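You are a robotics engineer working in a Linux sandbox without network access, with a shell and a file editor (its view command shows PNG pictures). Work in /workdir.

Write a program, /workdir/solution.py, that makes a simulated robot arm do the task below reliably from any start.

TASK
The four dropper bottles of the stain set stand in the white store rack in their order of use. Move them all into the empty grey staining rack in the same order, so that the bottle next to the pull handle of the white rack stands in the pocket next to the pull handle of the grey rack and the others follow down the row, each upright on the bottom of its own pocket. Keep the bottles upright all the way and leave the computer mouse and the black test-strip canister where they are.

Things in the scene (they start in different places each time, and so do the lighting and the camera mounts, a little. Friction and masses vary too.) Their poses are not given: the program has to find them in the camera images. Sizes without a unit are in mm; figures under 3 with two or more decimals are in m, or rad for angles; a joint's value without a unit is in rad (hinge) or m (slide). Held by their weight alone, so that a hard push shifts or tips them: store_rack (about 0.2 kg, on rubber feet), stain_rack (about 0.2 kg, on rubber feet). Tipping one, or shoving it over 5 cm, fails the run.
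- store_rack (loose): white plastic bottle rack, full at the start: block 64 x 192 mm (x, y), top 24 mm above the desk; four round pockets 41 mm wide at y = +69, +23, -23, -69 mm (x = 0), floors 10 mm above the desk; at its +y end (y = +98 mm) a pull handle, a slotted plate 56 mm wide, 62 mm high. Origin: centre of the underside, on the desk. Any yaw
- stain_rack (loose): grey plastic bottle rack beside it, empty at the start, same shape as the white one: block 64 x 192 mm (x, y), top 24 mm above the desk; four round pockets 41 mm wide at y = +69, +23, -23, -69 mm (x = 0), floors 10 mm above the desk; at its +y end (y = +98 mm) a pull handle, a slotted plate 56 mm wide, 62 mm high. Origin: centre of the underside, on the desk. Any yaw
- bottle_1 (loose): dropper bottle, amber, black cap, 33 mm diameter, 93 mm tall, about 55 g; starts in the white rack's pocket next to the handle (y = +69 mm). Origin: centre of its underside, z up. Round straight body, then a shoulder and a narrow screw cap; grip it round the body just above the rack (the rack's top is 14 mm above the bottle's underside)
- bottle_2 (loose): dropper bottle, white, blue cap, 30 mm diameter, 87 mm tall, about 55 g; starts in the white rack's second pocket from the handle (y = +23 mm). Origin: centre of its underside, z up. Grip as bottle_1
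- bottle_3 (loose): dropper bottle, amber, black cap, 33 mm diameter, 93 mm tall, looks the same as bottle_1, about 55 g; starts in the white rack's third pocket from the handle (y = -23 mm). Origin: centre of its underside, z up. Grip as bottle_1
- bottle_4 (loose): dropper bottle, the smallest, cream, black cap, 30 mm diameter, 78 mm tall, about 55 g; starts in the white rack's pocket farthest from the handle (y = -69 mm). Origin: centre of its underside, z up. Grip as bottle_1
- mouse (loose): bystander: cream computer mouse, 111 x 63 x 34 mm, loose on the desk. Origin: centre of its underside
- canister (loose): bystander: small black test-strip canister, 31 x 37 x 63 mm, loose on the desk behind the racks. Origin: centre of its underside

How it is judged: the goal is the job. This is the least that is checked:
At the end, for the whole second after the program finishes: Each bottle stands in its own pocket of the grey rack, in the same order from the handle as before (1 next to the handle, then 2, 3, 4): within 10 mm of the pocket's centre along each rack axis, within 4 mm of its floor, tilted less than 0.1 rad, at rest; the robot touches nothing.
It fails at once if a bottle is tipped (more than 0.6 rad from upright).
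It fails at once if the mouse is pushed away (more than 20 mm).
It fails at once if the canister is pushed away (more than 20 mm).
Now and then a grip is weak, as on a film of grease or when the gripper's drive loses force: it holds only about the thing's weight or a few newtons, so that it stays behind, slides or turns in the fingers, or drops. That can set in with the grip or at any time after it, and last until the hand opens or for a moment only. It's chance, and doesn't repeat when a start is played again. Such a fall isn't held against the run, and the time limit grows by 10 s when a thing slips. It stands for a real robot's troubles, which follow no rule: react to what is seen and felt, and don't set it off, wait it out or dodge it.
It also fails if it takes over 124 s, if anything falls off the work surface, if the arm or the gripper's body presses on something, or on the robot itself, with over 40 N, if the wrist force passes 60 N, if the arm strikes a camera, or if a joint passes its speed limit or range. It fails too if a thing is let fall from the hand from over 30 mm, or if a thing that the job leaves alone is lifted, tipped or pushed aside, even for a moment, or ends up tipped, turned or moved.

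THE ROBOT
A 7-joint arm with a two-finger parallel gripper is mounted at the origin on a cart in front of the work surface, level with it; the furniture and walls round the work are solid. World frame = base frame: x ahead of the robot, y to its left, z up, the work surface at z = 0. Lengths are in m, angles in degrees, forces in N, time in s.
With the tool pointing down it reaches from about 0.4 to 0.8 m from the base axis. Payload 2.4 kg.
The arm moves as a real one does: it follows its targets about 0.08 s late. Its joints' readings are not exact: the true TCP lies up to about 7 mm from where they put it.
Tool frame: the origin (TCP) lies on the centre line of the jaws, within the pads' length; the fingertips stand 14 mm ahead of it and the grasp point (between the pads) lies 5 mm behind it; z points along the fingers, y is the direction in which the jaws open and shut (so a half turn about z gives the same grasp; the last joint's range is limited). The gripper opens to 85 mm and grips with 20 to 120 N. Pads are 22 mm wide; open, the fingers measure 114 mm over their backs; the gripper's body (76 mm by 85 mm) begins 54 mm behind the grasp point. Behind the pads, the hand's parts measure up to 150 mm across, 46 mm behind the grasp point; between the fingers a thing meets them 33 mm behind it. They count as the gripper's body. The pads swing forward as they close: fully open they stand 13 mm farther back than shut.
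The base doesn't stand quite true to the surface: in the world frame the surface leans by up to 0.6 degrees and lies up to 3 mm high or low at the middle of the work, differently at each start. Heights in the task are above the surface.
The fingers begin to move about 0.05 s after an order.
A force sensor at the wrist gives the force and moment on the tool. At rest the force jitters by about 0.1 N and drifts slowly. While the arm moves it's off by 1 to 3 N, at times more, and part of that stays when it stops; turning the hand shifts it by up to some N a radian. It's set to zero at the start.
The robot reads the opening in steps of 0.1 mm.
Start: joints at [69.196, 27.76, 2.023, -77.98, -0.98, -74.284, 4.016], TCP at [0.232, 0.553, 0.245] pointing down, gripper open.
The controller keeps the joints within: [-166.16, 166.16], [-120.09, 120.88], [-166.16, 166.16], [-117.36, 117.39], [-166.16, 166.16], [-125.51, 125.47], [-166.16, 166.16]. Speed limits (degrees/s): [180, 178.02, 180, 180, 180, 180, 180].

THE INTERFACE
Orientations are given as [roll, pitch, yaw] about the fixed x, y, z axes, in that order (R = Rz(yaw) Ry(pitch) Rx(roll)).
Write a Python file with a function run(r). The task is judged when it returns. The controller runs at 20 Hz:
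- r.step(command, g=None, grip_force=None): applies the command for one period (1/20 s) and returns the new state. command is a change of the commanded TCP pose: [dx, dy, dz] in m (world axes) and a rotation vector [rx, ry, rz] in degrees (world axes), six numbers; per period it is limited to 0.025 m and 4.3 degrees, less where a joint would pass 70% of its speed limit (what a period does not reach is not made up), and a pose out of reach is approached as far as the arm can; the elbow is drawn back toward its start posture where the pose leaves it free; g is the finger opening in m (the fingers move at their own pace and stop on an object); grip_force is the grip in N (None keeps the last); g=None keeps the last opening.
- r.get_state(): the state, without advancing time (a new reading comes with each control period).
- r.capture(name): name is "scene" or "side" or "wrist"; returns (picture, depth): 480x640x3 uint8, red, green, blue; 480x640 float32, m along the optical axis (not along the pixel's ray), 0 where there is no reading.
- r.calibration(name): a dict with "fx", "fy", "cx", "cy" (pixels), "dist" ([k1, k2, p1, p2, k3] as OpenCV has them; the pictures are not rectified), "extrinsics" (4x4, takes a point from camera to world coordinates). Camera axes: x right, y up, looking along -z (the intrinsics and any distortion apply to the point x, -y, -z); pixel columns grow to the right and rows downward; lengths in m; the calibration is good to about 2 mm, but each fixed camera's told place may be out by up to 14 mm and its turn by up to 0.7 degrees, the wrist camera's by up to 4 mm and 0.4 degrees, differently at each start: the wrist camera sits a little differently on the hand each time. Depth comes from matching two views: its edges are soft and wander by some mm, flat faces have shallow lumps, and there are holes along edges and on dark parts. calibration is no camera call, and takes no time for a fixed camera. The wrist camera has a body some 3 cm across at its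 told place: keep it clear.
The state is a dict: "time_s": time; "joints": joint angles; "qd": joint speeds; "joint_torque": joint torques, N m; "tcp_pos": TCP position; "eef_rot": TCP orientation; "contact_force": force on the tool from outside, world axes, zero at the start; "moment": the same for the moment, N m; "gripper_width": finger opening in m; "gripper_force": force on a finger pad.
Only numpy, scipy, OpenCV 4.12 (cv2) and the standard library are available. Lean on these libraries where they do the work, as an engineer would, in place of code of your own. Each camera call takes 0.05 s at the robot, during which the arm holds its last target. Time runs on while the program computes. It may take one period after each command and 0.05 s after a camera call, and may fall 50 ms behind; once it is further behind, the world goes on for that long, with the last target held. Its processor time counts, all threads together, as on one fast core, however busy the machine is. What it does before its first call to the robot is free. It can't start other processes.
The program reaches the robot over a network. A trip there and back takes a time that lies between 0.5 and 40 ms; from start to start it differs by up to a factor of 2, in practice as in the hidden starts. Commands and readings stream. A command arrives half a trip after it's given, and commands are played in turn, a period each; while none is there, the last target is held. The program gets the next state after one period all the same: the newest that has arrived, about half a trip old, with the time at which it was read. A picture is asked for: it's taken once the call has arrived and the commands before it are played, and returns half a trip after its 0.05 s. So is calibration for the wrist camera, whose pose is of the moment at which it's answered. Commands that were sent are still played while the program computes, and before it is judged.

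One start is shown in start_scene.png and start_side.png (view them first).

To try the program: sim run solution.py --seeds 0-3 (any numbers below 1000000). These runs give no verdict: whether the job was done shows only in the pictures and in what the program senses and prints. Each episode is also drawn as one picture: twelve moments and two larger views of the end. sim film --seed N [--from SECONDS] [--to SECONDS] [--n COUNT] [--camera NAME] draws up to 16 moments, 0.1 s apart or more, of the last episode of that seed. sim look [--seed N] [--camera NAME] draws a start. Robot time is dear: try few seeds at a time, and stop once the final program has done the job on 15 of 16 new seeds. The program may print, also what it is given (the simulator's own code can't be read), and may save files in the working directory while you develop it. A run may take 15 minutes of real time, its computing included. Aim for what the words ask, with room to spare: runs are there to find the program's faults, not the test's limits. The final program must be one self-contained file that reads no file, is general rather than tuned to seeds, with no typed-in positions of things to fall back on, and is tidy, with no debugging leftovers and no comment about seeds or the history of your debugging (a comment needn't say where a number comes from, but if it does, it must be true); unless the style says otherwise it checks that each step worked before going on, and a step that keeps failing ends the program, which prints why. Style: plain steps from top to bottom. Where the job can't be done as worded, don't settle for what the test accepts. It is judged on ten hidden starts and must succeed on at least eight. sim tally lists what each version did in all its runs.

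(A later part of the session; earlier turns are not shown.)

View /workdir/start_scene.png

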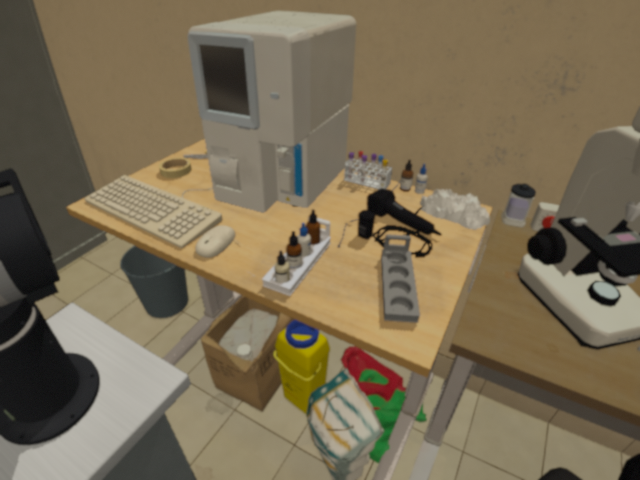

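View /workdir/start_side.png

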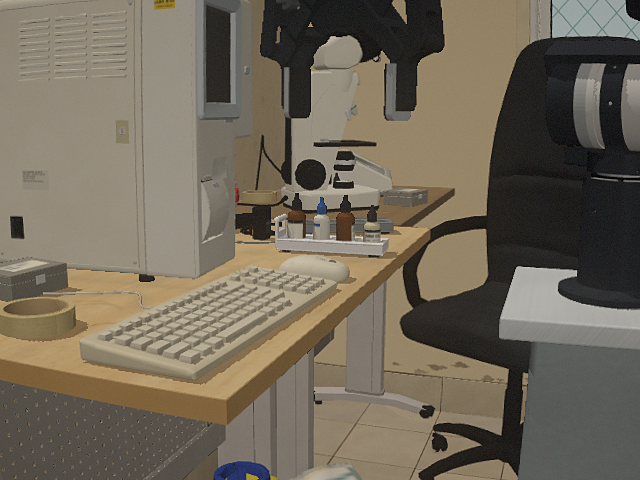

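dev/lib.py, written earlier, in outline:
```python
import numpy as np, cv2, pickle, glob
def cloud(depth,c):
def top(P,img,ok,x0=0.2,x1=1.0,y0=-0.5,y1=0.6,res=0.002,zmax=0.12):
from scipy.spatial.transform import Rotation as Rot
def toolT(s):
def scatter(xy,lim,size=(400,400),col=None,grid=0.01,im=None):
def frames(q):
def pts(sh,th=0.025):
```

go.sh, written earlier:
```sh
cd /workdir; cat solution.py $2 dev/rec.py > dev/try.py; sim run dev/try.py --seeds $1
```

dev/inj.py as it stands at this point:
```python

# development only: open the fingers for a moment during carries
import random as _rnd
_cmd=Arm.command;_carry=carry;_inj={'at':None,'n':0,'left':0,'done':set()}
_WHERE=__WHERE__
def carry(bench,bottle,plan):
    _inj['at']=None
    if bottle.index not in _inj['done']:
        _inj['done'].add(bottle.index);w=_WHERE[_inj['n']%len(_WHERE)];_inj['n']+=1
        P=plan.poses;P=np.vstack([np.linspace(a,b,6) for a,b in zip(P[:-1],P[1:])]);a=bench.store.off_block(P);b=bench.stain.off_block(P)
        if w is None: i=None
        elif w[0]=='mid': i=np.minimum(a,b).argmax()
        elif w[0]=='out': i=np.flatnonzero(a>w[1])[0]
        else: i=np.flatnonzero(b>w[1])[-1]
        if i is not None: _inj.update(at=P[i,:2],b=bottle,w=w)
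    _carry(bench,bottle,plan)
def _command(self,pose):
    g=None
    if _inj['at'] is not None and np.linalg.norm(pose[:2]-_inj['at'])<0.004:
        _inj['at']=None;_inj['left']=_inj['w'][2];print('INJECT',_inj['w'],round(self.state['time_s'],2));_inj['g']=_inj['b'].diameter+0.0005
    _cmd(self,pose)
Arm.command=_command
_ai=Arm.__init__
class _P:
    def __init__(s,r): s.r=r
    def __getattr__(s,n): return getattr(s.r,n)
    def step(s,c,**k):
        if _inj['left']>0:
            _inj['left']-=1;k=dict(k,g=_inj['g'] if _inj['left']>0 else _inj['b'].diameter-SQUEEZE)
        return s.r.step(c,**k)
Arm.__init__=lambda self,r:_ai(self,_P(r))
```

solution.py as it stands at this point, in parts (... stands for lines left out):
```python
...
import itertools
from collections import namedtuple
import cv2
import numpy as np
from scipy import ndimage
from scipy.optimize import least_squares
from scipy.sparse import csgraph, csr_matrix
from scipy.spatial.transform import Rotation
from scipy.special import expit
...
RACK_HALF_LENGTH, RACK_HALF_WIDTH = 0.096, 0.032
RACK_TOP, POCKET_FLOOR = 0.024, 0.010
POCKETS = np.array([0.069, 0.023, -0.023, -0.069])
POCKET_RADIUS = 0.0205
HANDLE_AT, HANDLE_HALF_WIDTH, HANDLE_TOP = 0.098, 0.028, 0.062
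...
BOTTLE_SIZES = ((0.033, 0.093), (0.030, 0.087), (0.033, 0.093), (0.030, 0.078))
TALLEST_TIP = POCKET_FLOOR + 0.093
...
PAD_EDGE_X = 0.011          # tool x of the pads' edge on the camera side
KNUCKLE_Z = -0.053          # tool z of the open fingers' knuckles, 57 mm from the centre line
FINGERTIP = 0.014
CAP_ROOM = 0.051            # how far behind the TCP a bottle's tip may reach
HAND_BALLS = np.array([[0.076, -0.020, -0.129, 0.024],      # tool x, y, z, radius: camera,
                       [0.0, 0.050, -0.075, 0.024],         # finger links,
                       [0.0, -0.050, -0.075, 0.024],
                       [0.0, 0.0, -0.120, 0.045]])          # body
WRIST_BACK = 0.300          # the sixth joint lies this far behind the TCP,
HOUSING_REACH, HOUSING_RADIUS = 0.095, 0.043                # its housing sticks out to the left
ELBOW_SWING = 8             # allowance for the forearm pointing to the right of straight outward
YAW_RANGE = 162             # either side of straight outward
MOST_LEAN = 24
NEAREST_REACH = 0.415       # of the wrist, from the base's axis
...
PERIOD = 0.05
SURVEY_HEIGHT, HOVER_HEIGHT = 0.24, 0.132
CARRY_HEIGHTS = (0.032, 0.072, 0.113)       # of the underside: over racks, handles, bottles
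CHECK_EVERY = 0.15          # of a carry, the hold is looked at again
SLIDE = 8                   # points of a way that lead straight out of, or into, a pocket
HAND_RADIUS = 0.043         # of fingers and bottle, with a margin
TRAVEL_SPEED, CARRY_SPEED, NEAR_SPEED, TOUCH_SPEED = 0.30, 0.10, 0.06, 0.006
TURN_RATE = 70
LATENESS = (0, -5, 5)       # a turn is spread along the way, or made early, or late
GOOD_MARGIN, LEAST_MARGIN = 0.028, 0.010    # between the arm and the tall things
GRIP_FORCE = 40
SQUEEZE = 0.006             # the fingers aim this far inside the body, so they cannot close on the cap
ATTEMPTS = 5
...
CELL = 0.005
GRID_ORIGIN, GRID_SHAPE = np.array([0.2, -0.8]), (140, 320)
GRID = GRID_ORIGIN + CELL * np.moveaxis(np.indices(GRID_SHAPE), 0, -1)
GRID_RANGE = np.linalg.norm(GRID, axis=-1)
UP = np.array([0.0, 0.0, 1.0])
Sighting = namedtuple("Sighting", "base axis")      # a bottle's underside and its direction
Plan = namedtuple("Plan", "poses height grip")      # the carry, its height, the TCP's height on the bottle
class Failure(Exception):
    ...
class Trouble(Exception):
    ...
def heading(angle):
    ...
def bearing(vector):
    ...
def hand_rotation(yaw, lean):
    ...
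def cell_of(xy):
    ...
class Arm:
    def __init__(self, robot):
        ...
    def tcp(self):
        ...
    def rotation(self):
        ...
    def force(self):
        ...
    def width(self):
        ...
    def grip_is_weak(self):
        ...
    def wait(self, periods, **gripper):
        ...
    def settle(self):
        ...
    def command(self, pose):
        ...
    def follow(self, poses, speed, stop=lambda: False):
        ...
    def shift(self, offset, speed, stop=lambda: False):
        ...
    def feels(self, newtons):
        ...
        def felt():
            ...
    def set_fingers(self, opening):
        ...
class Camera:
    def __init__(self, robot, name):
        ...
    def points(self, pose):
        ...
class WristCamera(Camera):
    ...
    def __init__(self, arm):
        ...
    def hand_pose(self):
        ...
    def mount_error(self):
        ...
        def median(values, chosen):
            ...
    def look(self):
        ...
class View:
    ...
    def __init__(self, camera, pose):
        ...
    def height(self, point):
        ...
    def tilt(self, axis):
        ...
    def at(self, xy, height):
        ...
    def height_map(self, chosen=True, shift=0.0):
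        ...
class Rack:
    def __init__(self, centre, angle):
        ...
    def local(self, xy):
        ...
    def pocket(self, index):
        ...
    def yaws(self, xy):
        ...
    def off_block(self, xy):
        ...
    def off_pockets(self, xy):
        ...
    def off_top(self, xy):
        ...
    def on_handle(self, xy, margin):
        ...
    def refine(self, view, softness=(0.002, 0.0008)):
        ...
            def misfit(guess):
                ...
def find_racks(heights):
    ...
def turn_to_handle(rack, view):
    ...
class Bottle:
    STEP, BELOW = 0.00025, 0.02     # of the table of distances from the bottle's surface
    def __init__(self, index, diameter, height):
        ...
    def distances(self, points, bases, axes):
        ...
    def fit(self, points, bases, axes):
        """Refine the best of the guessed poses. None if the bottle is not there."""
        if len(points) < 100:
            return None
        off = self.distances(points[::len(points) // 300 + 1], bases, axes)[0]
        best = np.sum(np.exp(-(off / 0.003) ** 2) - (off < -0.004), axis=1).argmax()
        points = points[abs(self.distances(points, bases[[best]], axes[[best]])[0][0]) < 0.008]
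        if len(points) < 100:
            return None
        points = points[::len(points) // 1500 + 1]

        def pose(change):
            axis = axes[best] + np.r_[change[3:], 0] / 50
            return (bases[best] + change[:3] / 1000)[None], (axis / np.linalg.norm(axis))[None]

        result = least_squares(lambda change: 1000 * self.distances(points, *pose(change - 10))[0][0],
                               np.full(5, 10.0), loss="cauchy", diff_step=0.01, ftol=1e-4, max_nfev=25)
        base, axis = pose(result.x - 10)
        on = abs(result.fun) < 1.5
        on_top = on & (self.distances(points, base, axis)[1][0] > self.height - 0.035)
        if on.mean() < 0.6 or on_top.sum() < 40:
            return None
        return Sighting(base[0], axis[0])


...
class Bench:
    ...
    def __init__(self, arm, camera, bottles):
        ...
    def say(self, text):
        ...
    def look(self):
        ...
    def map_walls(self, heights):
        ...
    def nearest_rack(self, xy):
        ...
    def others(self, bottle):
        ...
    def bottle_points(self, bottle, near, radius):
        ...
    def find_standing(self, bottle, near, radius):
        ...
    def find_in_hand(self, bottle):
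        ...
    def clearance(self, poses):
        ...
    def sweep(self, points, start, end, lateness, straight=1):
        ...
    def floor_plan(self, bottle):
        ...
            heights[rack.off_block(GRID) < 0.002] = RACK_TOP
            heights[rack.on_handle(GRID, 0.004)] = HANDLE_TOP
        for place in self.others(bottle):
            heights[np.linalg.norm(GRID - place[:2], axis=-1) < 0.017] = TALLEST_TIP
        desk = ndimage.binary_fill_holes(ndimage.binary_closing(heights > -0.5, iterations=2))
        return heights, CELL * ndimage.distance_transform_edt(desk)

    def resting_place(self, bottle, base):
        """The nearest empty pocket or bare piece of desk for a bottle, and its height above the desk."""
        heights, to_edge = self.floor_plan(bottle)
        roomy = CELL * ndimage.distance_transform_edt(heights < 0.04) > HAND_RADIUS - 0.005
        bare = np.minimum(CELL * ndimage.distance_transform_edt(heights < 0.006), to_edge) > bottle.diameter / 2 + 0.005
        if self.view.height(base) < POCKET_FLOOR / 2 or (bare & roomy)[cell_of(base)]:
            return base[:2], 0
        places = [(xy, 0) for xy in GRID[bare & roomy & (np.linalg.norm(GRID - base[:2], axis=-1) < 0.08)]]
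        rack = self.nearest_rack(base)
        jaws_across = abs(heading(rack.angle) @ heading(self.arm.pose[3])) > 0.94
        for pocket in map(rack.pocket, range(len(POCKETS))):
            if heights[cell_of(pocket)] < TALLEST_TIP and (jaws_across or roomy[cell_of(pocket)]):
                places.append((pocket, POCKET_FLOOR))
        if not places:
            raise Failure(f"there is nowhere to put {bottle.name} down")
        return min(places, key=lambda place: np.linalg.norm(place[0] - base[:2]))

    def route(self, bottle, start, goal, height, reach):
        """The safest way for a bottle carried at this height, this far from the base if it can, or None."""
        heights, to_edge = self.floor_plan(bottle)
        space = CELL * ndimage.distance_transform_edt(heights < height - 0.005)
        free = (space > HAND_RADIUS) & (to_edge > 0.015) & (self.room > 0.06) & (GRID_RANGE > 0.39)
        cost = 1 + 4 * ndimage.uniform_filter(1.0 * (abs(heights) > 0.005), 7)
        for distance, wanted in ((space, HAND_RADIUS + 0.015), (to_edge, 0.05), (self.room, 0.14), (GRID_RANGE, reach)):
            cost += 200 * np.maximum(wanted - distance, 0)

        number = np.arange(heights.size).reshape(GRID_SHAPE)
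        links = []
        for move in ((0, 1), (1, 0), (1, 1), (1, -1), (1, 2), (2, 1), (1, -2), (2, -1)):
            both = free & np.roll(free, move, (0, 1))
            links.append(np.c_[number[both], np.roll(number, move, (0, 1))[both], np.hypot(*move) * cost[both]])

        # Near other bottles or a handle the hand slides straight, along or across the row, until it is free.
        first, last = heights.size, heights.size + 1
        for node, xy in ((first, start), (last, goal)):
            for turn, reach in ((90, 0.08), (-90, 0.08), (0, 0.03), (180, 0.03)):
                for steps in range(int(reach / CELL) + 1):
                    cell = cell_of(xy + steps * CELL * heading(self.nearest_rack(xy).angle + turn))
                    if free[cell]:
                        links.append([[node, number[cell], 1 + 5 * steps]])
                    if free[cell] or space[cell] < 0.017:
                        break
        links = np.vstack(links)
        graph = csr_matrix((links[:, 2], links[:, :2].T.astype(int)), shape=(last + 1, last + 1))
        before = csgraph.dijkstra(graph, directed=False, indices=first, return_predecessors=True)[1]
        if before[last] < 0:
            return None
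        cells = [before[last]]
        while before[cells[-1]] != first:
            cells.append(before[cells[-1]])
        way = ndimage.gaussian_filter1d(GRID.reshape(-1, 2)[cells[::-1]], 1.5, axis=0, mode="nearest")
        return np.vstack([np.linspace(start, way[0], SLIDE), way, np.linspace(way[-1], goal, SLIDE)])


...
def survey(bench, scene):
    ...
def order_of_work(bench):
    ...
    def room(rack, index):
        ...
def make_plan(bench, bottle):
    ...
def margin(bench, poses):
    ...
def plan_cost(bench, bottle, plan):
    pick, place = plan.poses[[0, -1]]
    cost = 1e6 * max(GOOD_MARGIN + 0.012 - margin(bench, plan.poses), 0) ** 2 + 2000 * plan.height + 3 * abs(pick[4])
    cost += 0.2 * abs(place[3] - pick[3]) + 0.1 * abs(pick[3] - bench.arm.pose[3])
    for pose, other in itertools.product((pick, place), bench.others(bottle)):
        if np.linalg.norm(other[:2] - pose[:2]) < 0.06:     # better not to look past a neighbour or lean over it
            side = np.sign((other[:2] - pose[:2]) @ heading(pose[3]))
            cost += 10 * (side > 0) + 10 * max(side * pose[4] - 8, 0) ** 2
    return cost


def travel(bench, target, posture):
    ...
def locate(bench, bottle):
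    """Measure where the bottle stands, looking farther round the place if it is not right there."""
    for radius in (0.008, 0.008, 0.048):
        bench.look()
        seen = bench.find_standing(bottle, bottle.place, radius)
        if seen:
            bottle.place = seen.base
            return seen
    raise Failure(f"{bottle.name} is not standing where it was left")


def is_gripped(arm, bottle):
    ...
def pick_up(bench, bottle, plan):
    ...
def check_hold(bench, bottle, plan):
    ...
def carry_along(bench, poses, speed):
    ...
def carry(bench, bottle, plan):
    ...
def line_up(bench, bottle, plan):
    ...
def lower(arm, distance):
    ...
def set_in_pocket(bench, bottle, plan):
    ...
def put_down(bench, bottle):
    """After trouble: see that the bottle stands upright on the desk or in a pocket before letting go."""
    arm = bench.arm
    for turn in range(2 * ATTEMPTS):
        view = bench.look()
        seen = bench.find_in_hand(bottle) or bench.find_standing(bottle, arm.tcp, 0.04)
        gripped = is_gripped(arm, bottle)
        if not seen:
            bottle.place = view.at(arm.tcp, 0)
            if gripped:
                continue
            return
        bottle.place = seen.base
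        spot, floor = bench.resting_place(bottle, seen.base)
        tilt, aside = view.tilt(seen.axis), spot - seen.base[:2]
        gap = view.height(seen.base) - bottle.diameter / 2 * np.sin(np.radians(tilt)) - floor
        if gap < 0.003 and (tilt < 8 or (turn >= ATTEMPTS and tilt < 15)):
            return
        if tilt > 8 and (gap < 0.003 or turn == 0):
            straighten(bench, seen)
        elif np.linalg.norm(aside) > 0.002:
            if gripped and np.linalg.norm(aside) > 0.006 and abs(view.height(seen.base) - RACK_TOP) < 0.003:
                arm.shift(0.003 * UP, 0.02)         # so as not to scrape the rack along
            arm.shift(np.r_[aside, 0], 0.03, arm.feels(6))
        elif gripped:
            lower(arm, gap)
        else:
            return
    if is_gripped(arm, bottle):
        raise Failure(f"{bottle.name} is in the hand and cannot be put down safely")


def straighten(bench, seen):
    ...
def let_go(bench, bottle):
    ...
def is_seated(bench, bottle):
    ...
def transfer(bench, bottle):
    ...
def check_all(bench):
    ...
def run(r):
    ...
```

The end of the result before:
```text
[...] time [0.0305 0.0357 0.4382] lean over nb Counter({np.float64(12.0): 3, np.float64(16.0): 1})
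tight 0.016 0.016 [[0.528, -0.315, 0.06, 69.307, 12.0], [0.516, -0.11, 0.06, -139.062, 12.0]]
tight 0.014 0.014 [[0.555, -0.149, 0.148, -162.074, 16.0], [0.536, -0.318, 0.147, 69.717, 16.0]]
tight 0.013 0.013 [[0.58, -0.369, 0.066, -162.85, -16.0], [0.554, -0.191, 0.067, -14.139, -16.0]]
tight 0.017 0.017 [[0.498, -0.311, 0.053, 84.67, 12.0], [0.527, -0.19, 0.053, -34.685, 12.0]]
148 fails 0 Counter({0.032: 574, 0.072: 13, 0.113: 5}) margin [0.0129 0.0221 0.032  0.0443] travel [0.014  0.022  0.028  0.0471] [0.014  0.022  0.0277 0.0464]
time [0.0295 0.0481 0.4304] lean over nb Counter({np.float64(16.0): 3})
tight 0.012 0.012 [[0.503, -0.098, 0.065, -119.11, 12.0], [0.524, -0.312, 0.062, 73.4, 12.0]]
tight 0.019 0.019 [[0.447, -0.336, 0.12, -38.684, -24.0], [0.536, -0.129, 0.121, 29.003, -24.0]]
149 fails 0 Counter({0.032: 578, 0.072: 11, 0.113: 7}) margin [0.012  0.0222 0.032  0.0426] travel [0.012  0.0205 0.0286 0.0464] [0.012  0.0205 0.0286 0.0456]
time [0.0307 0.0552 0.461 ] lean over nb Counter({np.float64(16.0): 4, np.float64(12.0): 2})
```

```bash
cd /workdir; rm dev/rec/*; bash dev/go.sh 4 dev/inj1.py; sed "s/__WHERE__/[('out',-0.012,999),('in',0.012,6),('in',0.0,999),None]/; s/        if _inj\['left'\]>0:/        if k.get('g'): _inj['left']=0\n        if _inj['left']>0:/" dev/inj.py > dev/inj2.py; bash dev/go.sh 6,9 dev/inj2.py; cd dev; python3 an.py rec/*.pkl
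```

```text
seed 4: ran (94.42 s, 0.97 s of it while the program computed)
  peaks (forces smoothed over 0.04 s; joint_speed as a share of its limit): {'wrist_N': 11.65, 'joint_speed': 0.47}
  printed:
    INJECT ('out', 0.006, 999) 12.65
     13.5 s  trouble with bottle 1: the grip gave way
     16.8 s  bottle 1 stands 255.3 mm from its pocket's centre, -10.6 mm above its floor, tilted 0.9 degrees
     34.2 s  bottle 1 stands 0.5 mm from its pocket's centre, -0.2 mm above its floor, tilted 1.1 degrees
     39.8 s  trouble with bottle 2: it slid 23 mm and turned 1 degrees in the fingers
     41.5 s  bottle 2 stands 224.2 mm from its pocket's centre, 0.5 mm above its floor, tilted 0.6 degrees
     57.7 s  bottle 2 stands 0.3 mm from its pocket's centre, 0.6 mm above its floor, tilted 0.1 degrees
    INJECT ('in', -0.012, 999) 69.34
     70.1 s  trouble with bottle 3: the grip gave way
     76.5 s  bottle 3 stands 4.0 mm from its pocket's centre, -0.2 mm above its floor, tilted 0.2 degrees
     90.8 s  bottle 4 stands 0.3 mm from its pocket's centre, 0.2 mm above its floor, tilted 1.0 degrees
     92.4 s  bottle 1 stands 1.2 mm from its pocket's centre, 0.3 mm above its floor, tilted 0.3 degrees
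     92.5 s  bottle 2 stands 0.8 mm from its pocket's centre, 0.6 mm above its floor, tilted 0.6 degrees
     92.6 s  bottle 3 stands 4.3 mm from its pocket's centre, -0.1 mm above its floor, tilted 1.0 degrees
     92.7 s  bottle 4 stands 0.7 mm from its pocket's centre, 0.1 mm above its floor, tilted 0.5 degrees
    Done: all four bottles stand in the staining rack.
    REC /workdir/dev/rec/23607709.pkl
seed 4 drawn, picture: /workdir/pics/film_36_4.png
1 run
seed 6: ran (16.2 s, 1.52 s of it while the program computed)
  peaks (forces smoothed over 0.04 s; joint_speed as a share of its limit): {'wrist_N': 4.89, 'joint_speed': 0.24}
  printed:
    INJECT ('out', -0.012, 999) 12.81
     13.6 s  trouble with bottle 1: the grip gave way
    Stopped: bottle 1 is in the hand and cannot be put down safely.
    REC /workdir/dev/rec/23644164.pkl
seed 9: ran (76.98 s, 1.3 s of it while the program computed)
  peaks (forces smoothed over 0.04 s; joint_speed as a share of its limit): {'wrist_N': 11.28, 'joint_speed': 0.43}
  printed:
    INJECT ('out', -0.012, 999) 10.72
     11.2 s  trouble with bottle 1: the grip gave way
     15.8 s  bottle 1 stands 247.3 mm from its pocket's centre, -0.5 mm above its floor, tilted 0.4 degrees
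     30.4 s  bottle 1 stands 0.4 mm from its pocket's centre, -0.5 mm above its floor, tilted 0.7 degrees
    INJECT ('in', 0.012, 6) 39.84
     40.5 s  trouble with bottle 2: it was jolted
     45.2 s  bottle 2 stands 54.8 mm from its pocket's centre, -10.1 mm above its floor, tilted 0.4 degrees
     56.0 s  bottle 2 stands 0.7 mm from its pocket's centre, 0.3 mm above its floor, tilted 0.3 degrees
    INJECT ('in', 0.0, 999) 69.33
     70.1 s  trouble with bottle 3: the grip gave way
    Stopped: bottle 3 is in the hand and cannot be put down safely.
    REC /workdir/dev/rec/23727365.pkl
seed 6 drawn, picture: /workdir/pics/film_38_6.png
seed 9 drawn, picture: /workdir/pics/film_38_9.png
2 run
rec/23607709.pkl housing 0.043 at 28.6 hand 0.062 at 53.0 j3 -29.0 10.0 j4 -116.1 j7 -47.6 31.1
rec/23644164.pkl housing 0.030 at 13.0 hand 0.061 at 3.2 j3 -29.0 2.0 j4 -105.8 j7 -74.2 4.0
rec/23727365.pkl housing 0.054 at 59.6 hand 0.065 at 32.0 j3 -29.0 19.0 j4 -111.2 j7 -82.5 122.6
```

```bash
cd /workdir/dev; cat > rp.py <<'E'
from lib import *
import sys;sys.path.insert(0,'..')
import solution as S
f,k,t0=sys.argv[1],int(sys.argv[2]),float(sys.argv[3]);t1=float(sys.argv[4]) if len(sys.argv)>4 else 999
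d=load(f);B=[S.Bottle(i,*z) for i,z in enumerate(S.BOTTLE_SIZES)]
class R:
    def calibration(s,n): return d['cal'][n]
    def capture(s,n): return s.im
r=R();cam=S.Camera(r,'wrist');arm=S.Arm.__new__(S.Arm);b=S.Bench(arm,None,B);b.store,b.stain=[S.Rack(*x) for x in d['racks']];b.clutter=d['clutter'];b.room=d['room']
for o in B: o.place=np.r_[(b.stain if o.index<k else b.store).pocket(o.index),0.01]
ims=[]
for n,im,s in d['shots']:
    if not t0<s['time_s']<t1: continue
    r.im=im;arm.state=s;arm.pose=np.r_[s['tcp_pos'],s['eef_rot'][2],s['eef_rot'][1]];b.view=v=S.View(cam,toolT(s)@d['mount'])
    a=b.find_in_hand(B[k]);c=b.find_standing(B[k],arm.tcp,0.04);x=a or c
    print(round(s['time_s'],1),arm.pose,round(arm.width,4),s['contact_force'].round(1),bool(a),bool(c),len(b.bottle_points(B[k],arm.tcp,0.055)),end=' ')
    if x:
        sp,fl=b.resting_place(B[k],x.base);rk=b.nearest_rack(x.base);print('h %.1f tilt %.1f'%(v.height(x.base)*1000,v.tilt(x.axis)),'aside',((sp-x.base[:2])*1000).round(1),fl,np.round(rk.local(x.base),3))
    else: print()
    Z=cv2.applyColorMap(np.clip((v.heights+0.01)/0.13*255,0,255).astype(np.uint8),cv2.COLORMAP_TURBO);Z[~v.solid]=0
    ims.append(np.hstack([im[0][...,::-1],Z]))
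cv2.imwrite(sys.argv[5] if len(sys.argv)>5 else 'a.png',np.vstack([ims[0],ims[-1]]))
E
python3 rp.py rec/23644164.pkl 0 13.3; python3 rp.py rec/23727365.pkl 2 70 99 b.png
```

View /workdir/dev/a.png

View /workdir/dev/b.png

```text
13.6 [ 0.5511 -0.3098  0.1144 59.6692 16.0089] 0.0335 [ 0.  -0.1 -0.2] False False 4667 
13.7 [ 0.551  -0.3099  0.1144 59.6633 16.0138] 0.0335 [ 0.1 -0.2 -0.2] False False 4491 
13.8 [ 0.551  -0.3099  0.1144 59.6622 16.0141] 0.0335 [-0.  -0.1 -0.1] False False 4580 
13.9 [ 0.551  -0.3099  0.1144 59.6623 16.0145] 0.0335 [-0.1 -0.2 -0.2] False False 4580 
14.0 [ 0.551  -0.3099  0.1144 59.6628 16.0148] 0.0335 [ 0.1 -0.2 -0.3] False False 4410 
14.2 [ 0.551  -0.3099  0.1144 59.6629 16.015 ] 0.0335 [-0.  -0.2 -0.2] False False 4572 
14.3 [ 0.551  -0.3099  0.1144 59.6629 16.0152] 0.0335 [-0.  -0.2 -0.1] False False 4579 
14.4 [ 0.551  -0.3099  0.1144 59.6634 16.0155] 0.0335 [-0.1 -0.2 -0.1] False False 4589 
14.5 [ 0.551  -0.3099  0.1144 59.6633 16.0151] 0.0335 [ 0.  -0.2 -0.2] False False 4600 
14.7 [ 0.5509 -0.3101  0.1145 59.6462 16.0289] 0.0335 [-0.  -0.2 -0.1] False False 4661 
70.1 [ 0.5173 -0.3355  0.0733 43.8137 11.9681] 0.0335 [-0.3 -0.5 -0.1] True True 8915 h 23.2 tilt 2.0 aside [-18.   16.4] 0 [-0.029 -0.034]
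72.5 [ 0.4992 -0.319   0.0758 43.7987 11.9788] 0.0335 [-0.4 -0.5 -0.5] False False 1244 
72.6 [ 0.4992 -0.319   0.0757 43.7949 11.9819] 0.0335 [-0.6 -0.6 -0.3] False False 1241 
74.4 [ 0.4773 -0.3432  0.0838 43.821  -5.1142] 0.0335 [-0.4 -0.5 -0.3] False False 3171 
74.5 [ 0.4776 -0.3434  0.0838 43.8234 -5.1065] 0.0335 [-0.5 -0.6 -0.2] False False 3262 
74.7 [ 0.4778 -0.3435  0.0836 43.8269 -5.097 ] 0.0335 [-0.4 -0.7 -0.3] False False 3245 
74.7 [ 0.4778 -0.3435  0.0835 43.8263 -5.0976] 0.0335 [-0.6 -0.6 -0.2] False False 3297 
74.9 [ 0.4779 -0.3435  0.0835 43.826  -5.099 ] 0.0335 [-0.4 -0.6 -0.2] False False 3208 
75.0 [ 0.4778 -0.3435  0.0835 43.826  -5.0965] 0.0335 [-0.5 -0.5 -0.3] False False 3316 
75.2 [ 0.4778 -0.3435  0.0835 43.8255 -5.0938] 0.0335 [-0.4 -0.5 -0.2] False False 3314
```

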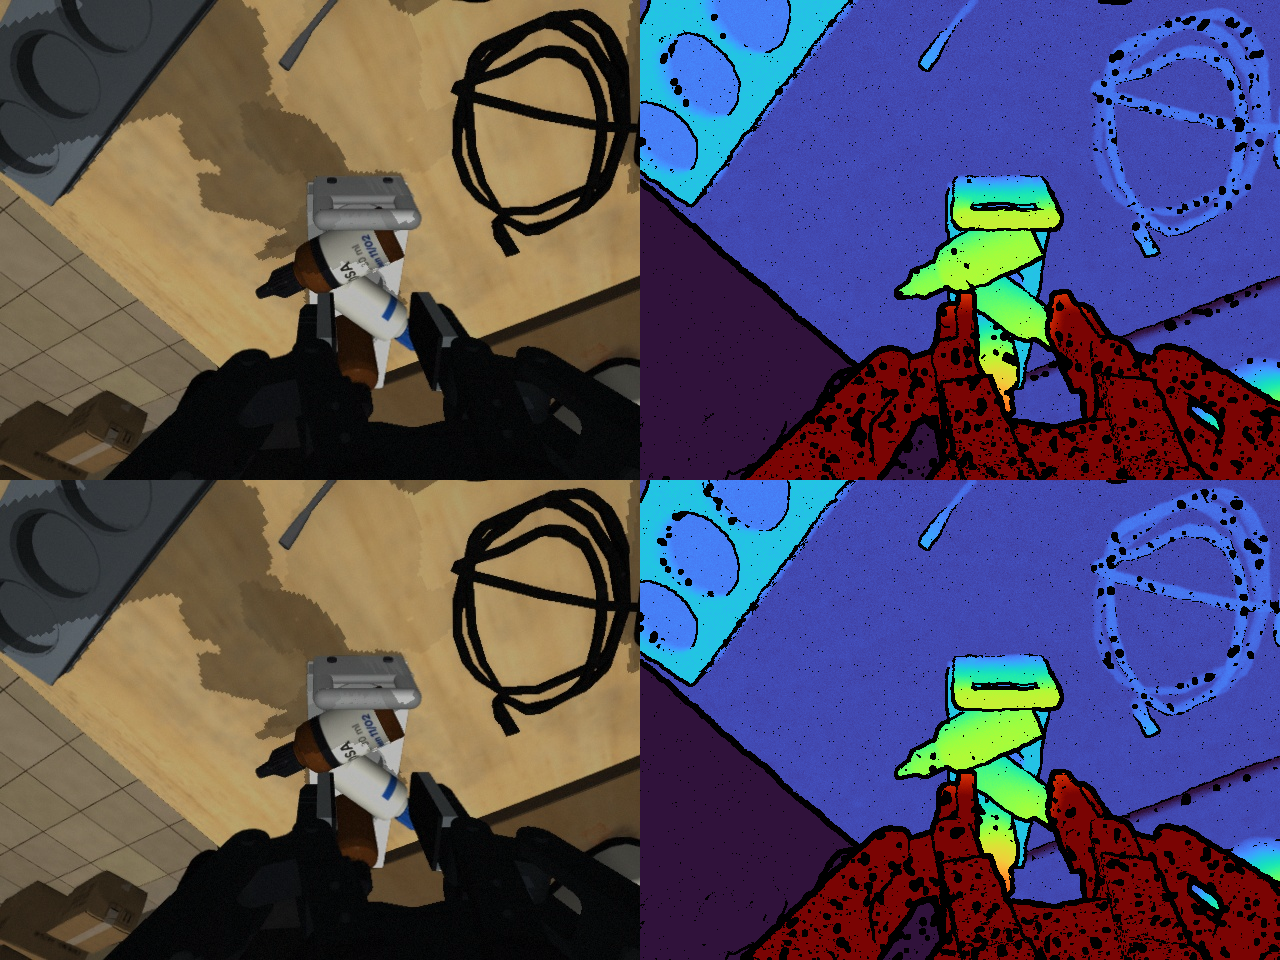

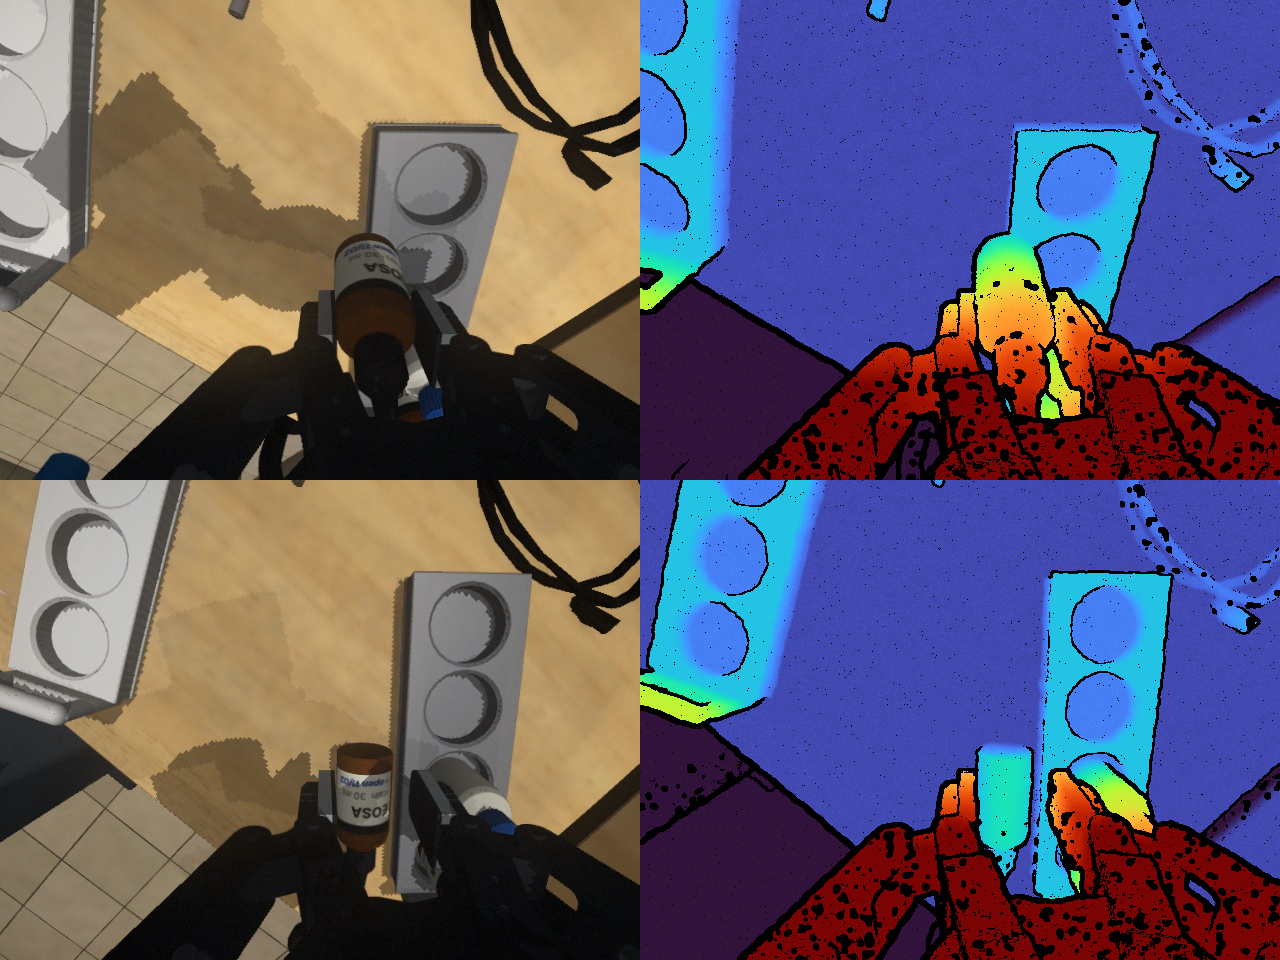

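```bash
cd /workdir/dev; python3 rp.py rec/23727365.pkl 2 72 72.7 b.png; cd ..; sim film --seed 9 --from 70 --to 73.5 --n 12 --camera wrist
```

```bash
cd /workdir; ls -t pics | head -2
```

```text
72.5 [ 0.4992 -0.319   0.0758 43.7987 11.9788] 0.0335 [-0.4 -0.5 -0.5] False False 1244 
72.6 [ 0.4992 -0.319   0.0757 43.7949 11.9819] 0.0335 [-0.6 -0.6 -0.3] False False 1241 
picture: /workdir/pics/part_2_9.png
```

```text
part_2_9.png
film_38_9.png
```

View /workdir/pics/part_2_9.png

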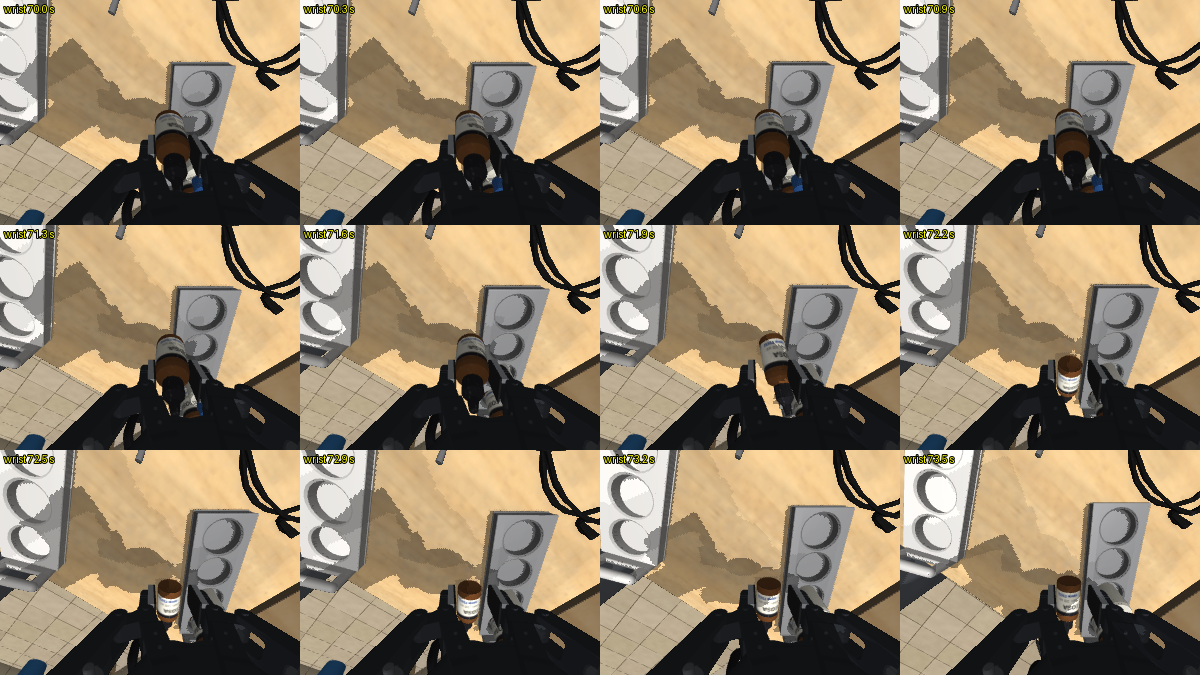

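```bash
cd /workdir; python3 - <<'E'
s=open('solution.py').read()
def between(a,b,new):
    global s
    i=s.index(a);j=s.index(b,i);s=s[:i]+new+s[j:]
def rep(a,b):
    global s
    assert a in s,a
    s=s.replace(a,b)
between('    def resting_place(self','    def route(self','''    def resting_place(self, bottle, base):
        """Where to put a bottle down, and how high that is: a pocket if it is over a rack, else bare desk."""
        xy, height, radius = base[:2], self.view.height(base), bottle.diameter / 2
        heights, to_edge = self.floor_plan(bottle)
        roomy = CELL * ndimage.distance_transform_edt(heights < 0.04) > HAND_RADIUS - 0.005
        bare = np.minimum(CELL * ndimage.distance_transform_edt(heights < 0.006), to_edge) > radius + 0.005
        if height < POCKET_FLOOR / 2 or (bare & roomy)[cell_of(xy)]:
            return xy, 0

        rack = self.nearest_rack(xy)
        pocket = min(map(rack.pocket, range(len(POCKETS))), key=lambda place: np.linalg.norm(place - xy))
        over_rack = rack.off_block(xy) < (radius if height > RACK_TOP - 0.003 else 0)
        jaws_across = abs(heading(rack.angle) @ heading(self.arm.pose[3])) > 0.94
        if over_rack and heights[cell_of(pocket)] < TALLEST_TIP and (jaws_across or roomy[cell_of(pocket)]):
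            return pocket, POCKET_FLOOR

        distances = np.where(bare & roomy, np.linalg.norm(GRID - xy, axis=-1), np.inf)
        if distances.min() > 0.08:
            raise Failure(f"there is nowhere to put {bottle.name} down")
        return GRID[np.unravel_index(distances.argmin(), GRID_SHAPE)], 0

''')
rep("if on.mean() < 0.6 or on_top.sum() < 40:","if on.mean() < 0.8 or on_top.sum() < 40 or axis[0, 2] < np.cos(np.radians(35)):")
rep("+ 2000 * plan.height","+ 8000 * plan.height")
rep('''            if gripped and np.linalg.norm(aside) > 0.006 and abs(view.height(seen.base) - RACK_TOP) < 0.003:''','''            if abs(view.height(seen.base) - RACK_TOP) < 0.003 and not arm.grip_is_weak():''')
rep('''raise Failure(f"{bottle.name} is not standing where it was left")''','''raise Failure(f"{bottle.name} is not standing where it was left; it may have fallen over")''')
open('solution.py','w').write(s)
E
rm dev/rec/*; sed "s/__WHERE__/[('out',0.004,999),('in',0.012,6),('in',0.0,999),None]/; s/        if _inj\['left'\]>0:/        if k.get('g'): _inj['left']=0\n        if _inj['left']>0:/" dev/inj.py > dev/inj2.py; bash dev/go.sh 9,10 dev/inj2.py;  cd dev; for i in 0 1 2 3; do OMP_NUM_THREADS=1 python3 mc.py $i > mc$i.txt & done; wait; grep -h -e fails -e FAIL mc?.txt
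```

```text
seed 9: ran (71.63 s, 1.33 s of it while the program computed)
  peaks (forces smoothed over 0.04 s; joint_speed as a share of its limit): {'wrist_N': 11.36, 'joint_speed': 0.43}
  printed:
    INJECT ('out', 0.004, 999) 11.09
     11.9 s  trouble with bottle 1: the grip gave way
     14.9 s  bottle 1 stands 252.1 mm from its pocket's centre, -0.5 mm above its floor, tilted 0.6 degrees
     29.4 s  bottle 1 stands 0.1 mm from its pocket's centre, -0.4 mm above its floor, tilted 0.8 degrees
    INJECT ('in', 0.012, 6) 38.97
     39.7 s  trouble with bottle 2: the grip gave way
     41.3 s  bottle 2 stands 48.2 mm from its pocket's centre, -10.2 mm above its floor, tilted 0.4 degrees
     52.1 s  bottle 2 stands 0.6 mm from its pocket's centre, 0.3 mm above its floor, tilted 0.8 degrees
    INJECT ('in', 0.0, 999) 65.52
     66.3 s  trouble with bottle 3: the grip gave way
    Stopped: bottle 3 is in the hand and cannot be put down safely.
    REC /workdir/dev/rec/23905274.pkl
seed 10: ran (66.04 s, 1.29 s of it while the program computed)
  peaks (forces smoothed over 0.04 s; joint_speed as a share of its limit): {'wrist_N': 7.31, 'joint_speed': 0.59}
  printed:
    INJECT ('out', 0.004, 999) 11.64
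     12.3 s  trouble with bottle 4: the grip gave way
     15.8 s  bottle 4 stands 230.1 mm from its pocket's centre, 0.5 mm above its floor, tilted 1.1 degrees
     30.8 s  bottle 4 stands 1.4 mm from its pocket's centre, 0.4 mm above its floor, tilted 0.5 degrees
    INJECT ('in', 0.012, 6) 40.22
     40.8 s  trouble with bottle 3: it was jolted
     48.8 s  bottle 3 stands 1.5 mm from its pocket's centre, 0.1 mm above its floor, tilted 0.3 degrees
    INJECT ('in', 0.0, 999) 58.77
     59.3 s  trouble with bottle 2: the grip gave way
    Stopped: bottle 2 is in the hand and cannot be put down safely.
    REC /workdir/dev/rec/23895066.pkl
seed 9 drawn, picture: /workdir/pics/film_40_9.png
seed 10 drawn, picture: /workdir/pics/film_40_10.png
2 run
142 fails 0 Counter({0.032: 564, 0.072: 3, 0.113: 1}) margin [0.0122 0.0173 0.0298 0.0441] travel [0.0092 0.0188 0.0281 0.0488] [0.0092 0.0188 0.0281 0.0471]
150 fails 0 Counter({0.032: 594, 0.072: 5, 0.113: 1}) margin [0.0129 0.022  0.0322 0.0433] travel [0.0122 0.022  0.0281 0.0464] [0.0122 0.022  0.0281 0.0455]
148 fails 0 Counter({0.032: 580, 0.072: 12}) margin [0.0129 0.0172 0.032  0.0443] travel [0.014  0.022  0.0277 0.0471] [0.014  0.022  0.0277 0.0466]
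149 fails 0 Counter({0.032: 587, 0.072: 9}) margin [0.012  0.0207 0.0318 0.0426] travel [0.012  0.0202 0.0286 0.047 ] [0.012  0.0202 0.0286 0.0456]
```

```bash
cd /workdir/dev; python3 rp.py rec/23905274.pkl 2 66 99 a.png; sed -i 's/o.index<k/(o.index<k)==(len(sys.argv)<7)/' rp.py; python3 rp.py rec/23895066.pkl 1 59.1 99 b.png rev; cd ..;  sim film --seed 9 --from 65.4 --to 70 --n 16 --camera wrist;  sim film --seed 10 --from 58.6 --to 63.5 --n 16 --camera wrist
```

```text
66.3 [ 0.5173 -0.3355  0.0729 43.8565 11.9681] 0.0335 [-0.5 -0.1 -0.1] True True 8932 h 23.3 tilt 2.3 aside [ 19.  -28.1] 0.01 [-0.029 -0.033]
68.0 [ 0.5361 -0.3633  0.0725 43.8546 12.0332] 0.0335 [-0.3 -0.3 -0.3] True True 9501 h 21.7 tilt 8.2 aside [ 0.8 -7.7] 0.01 [-0.028 -0.006]
68.8 [ 0.537  -0.3711  0.0724 43.8371 11.9712] 0.0335 [-0.3 -0.4 -0.3] False False 8272 
69.0 [ 0.5369 -0.3711  0.0724 43.8341 11.9963] 0.0335 [-0.2 -0.5 -0.4] False False 8169 
69.1 [ 0.5369 -0.3711  0.0724 43.8397 11.9954] 0.0335 [-0.3 -0.4 -0.3] False False 8090 
69.3 [ 0.5369 -0.3711  0.0724 43.8404 11.9952] 0.0335 [-0.3 -0.4 -0.4] False False 8137 
69.4 [ 0.5369 -0.3711  0.0724 43.8405 11.9955] 0.0335 [-0.3 -0.4 -0.3] False False 8164 
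69.5 [ 0.537  -0.3711  0.0724 43.8404 11.9841] 0.0335 [-0.3 -0.4 -0.3] False False 8275 
69.7 [ 0.537  -0.3711  0.0724 43.8403 11.9812] 0.0335 [-0.2 -0.3 -0.4] False False 8072 
69.8 [ 0.537  -0.3711  0.0724 43.8403 11.9797] 0.0335 [-0.3 -0.4 -0.5] False False 8280 
59.3 [ 0.4659 -0.2079  0.0691 16.2616 -0.0365] 0.0305 [0.8 0.3 2.1] True True 6953 h 24.4 tilt 5.3 aside [-13.8  34.4] 0.01 [0.019 0.037]
61.1 [ 0.4515 -0.1729  0.069  16.3863  0.0516] 0.0305 [ 0.3  0.2 -0.2] True True 4855 h 22.5 tilt 9.5 aside [4.1 7.7] 0.01 [0.029 0.006]
62.0 [ 0.4564 -0.1654  0.0688 16.355  -0.0197] 0.0305 [ 0.2 -0.1  0.3] False True 1186 h 16.1 tilt 27.7 aside [ 3.4 -1.3] 0.01 [ 0.026 -0.002]
63.5 [  0.4339  -0.1755   0.0659  16.4295 -23.9745] 0.0305 [ 0.5  0.1 -0. ] False False 6498 
63.7 [  0.4338  -0.1754   0.0659  16.422  -23.9823] 0.0305 [0.4 0.2 0.1] False False 6496 
63.7 [  0.4338  -0.1753   0.066   16.4195 -23.9837] 0.0305 [0.5 0.2 0.2] False False 6458 
63.9 [  0.4338  -0.1753   0.066   16.4177 -23.9864] 0.0305 [0.4 0.3 0.1] False False 6500 
64.0 [  0.4338  -0.1753   0.066   16.4173 -23.9868] 0.0305 [0.4 0.1 0.1] False False 6491 
64.2 [  0.4338  -0.1753   0.066   16.4163 -23.9876] 0.0305 [0.4 0.2 0.1] False False 6500 
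64.3 [  0.4338  -0.1753   0.066   16.4164 -23.9879] 0.0305 [0.4 0.2 0.3] False False 6471 
picture: /workdir/pics/part_3_9.png
picture: /workdir/pics/part_4_10.png
```

View /workdir/pics/part_3_9.png

View /workdir/pics/part_4_10.png

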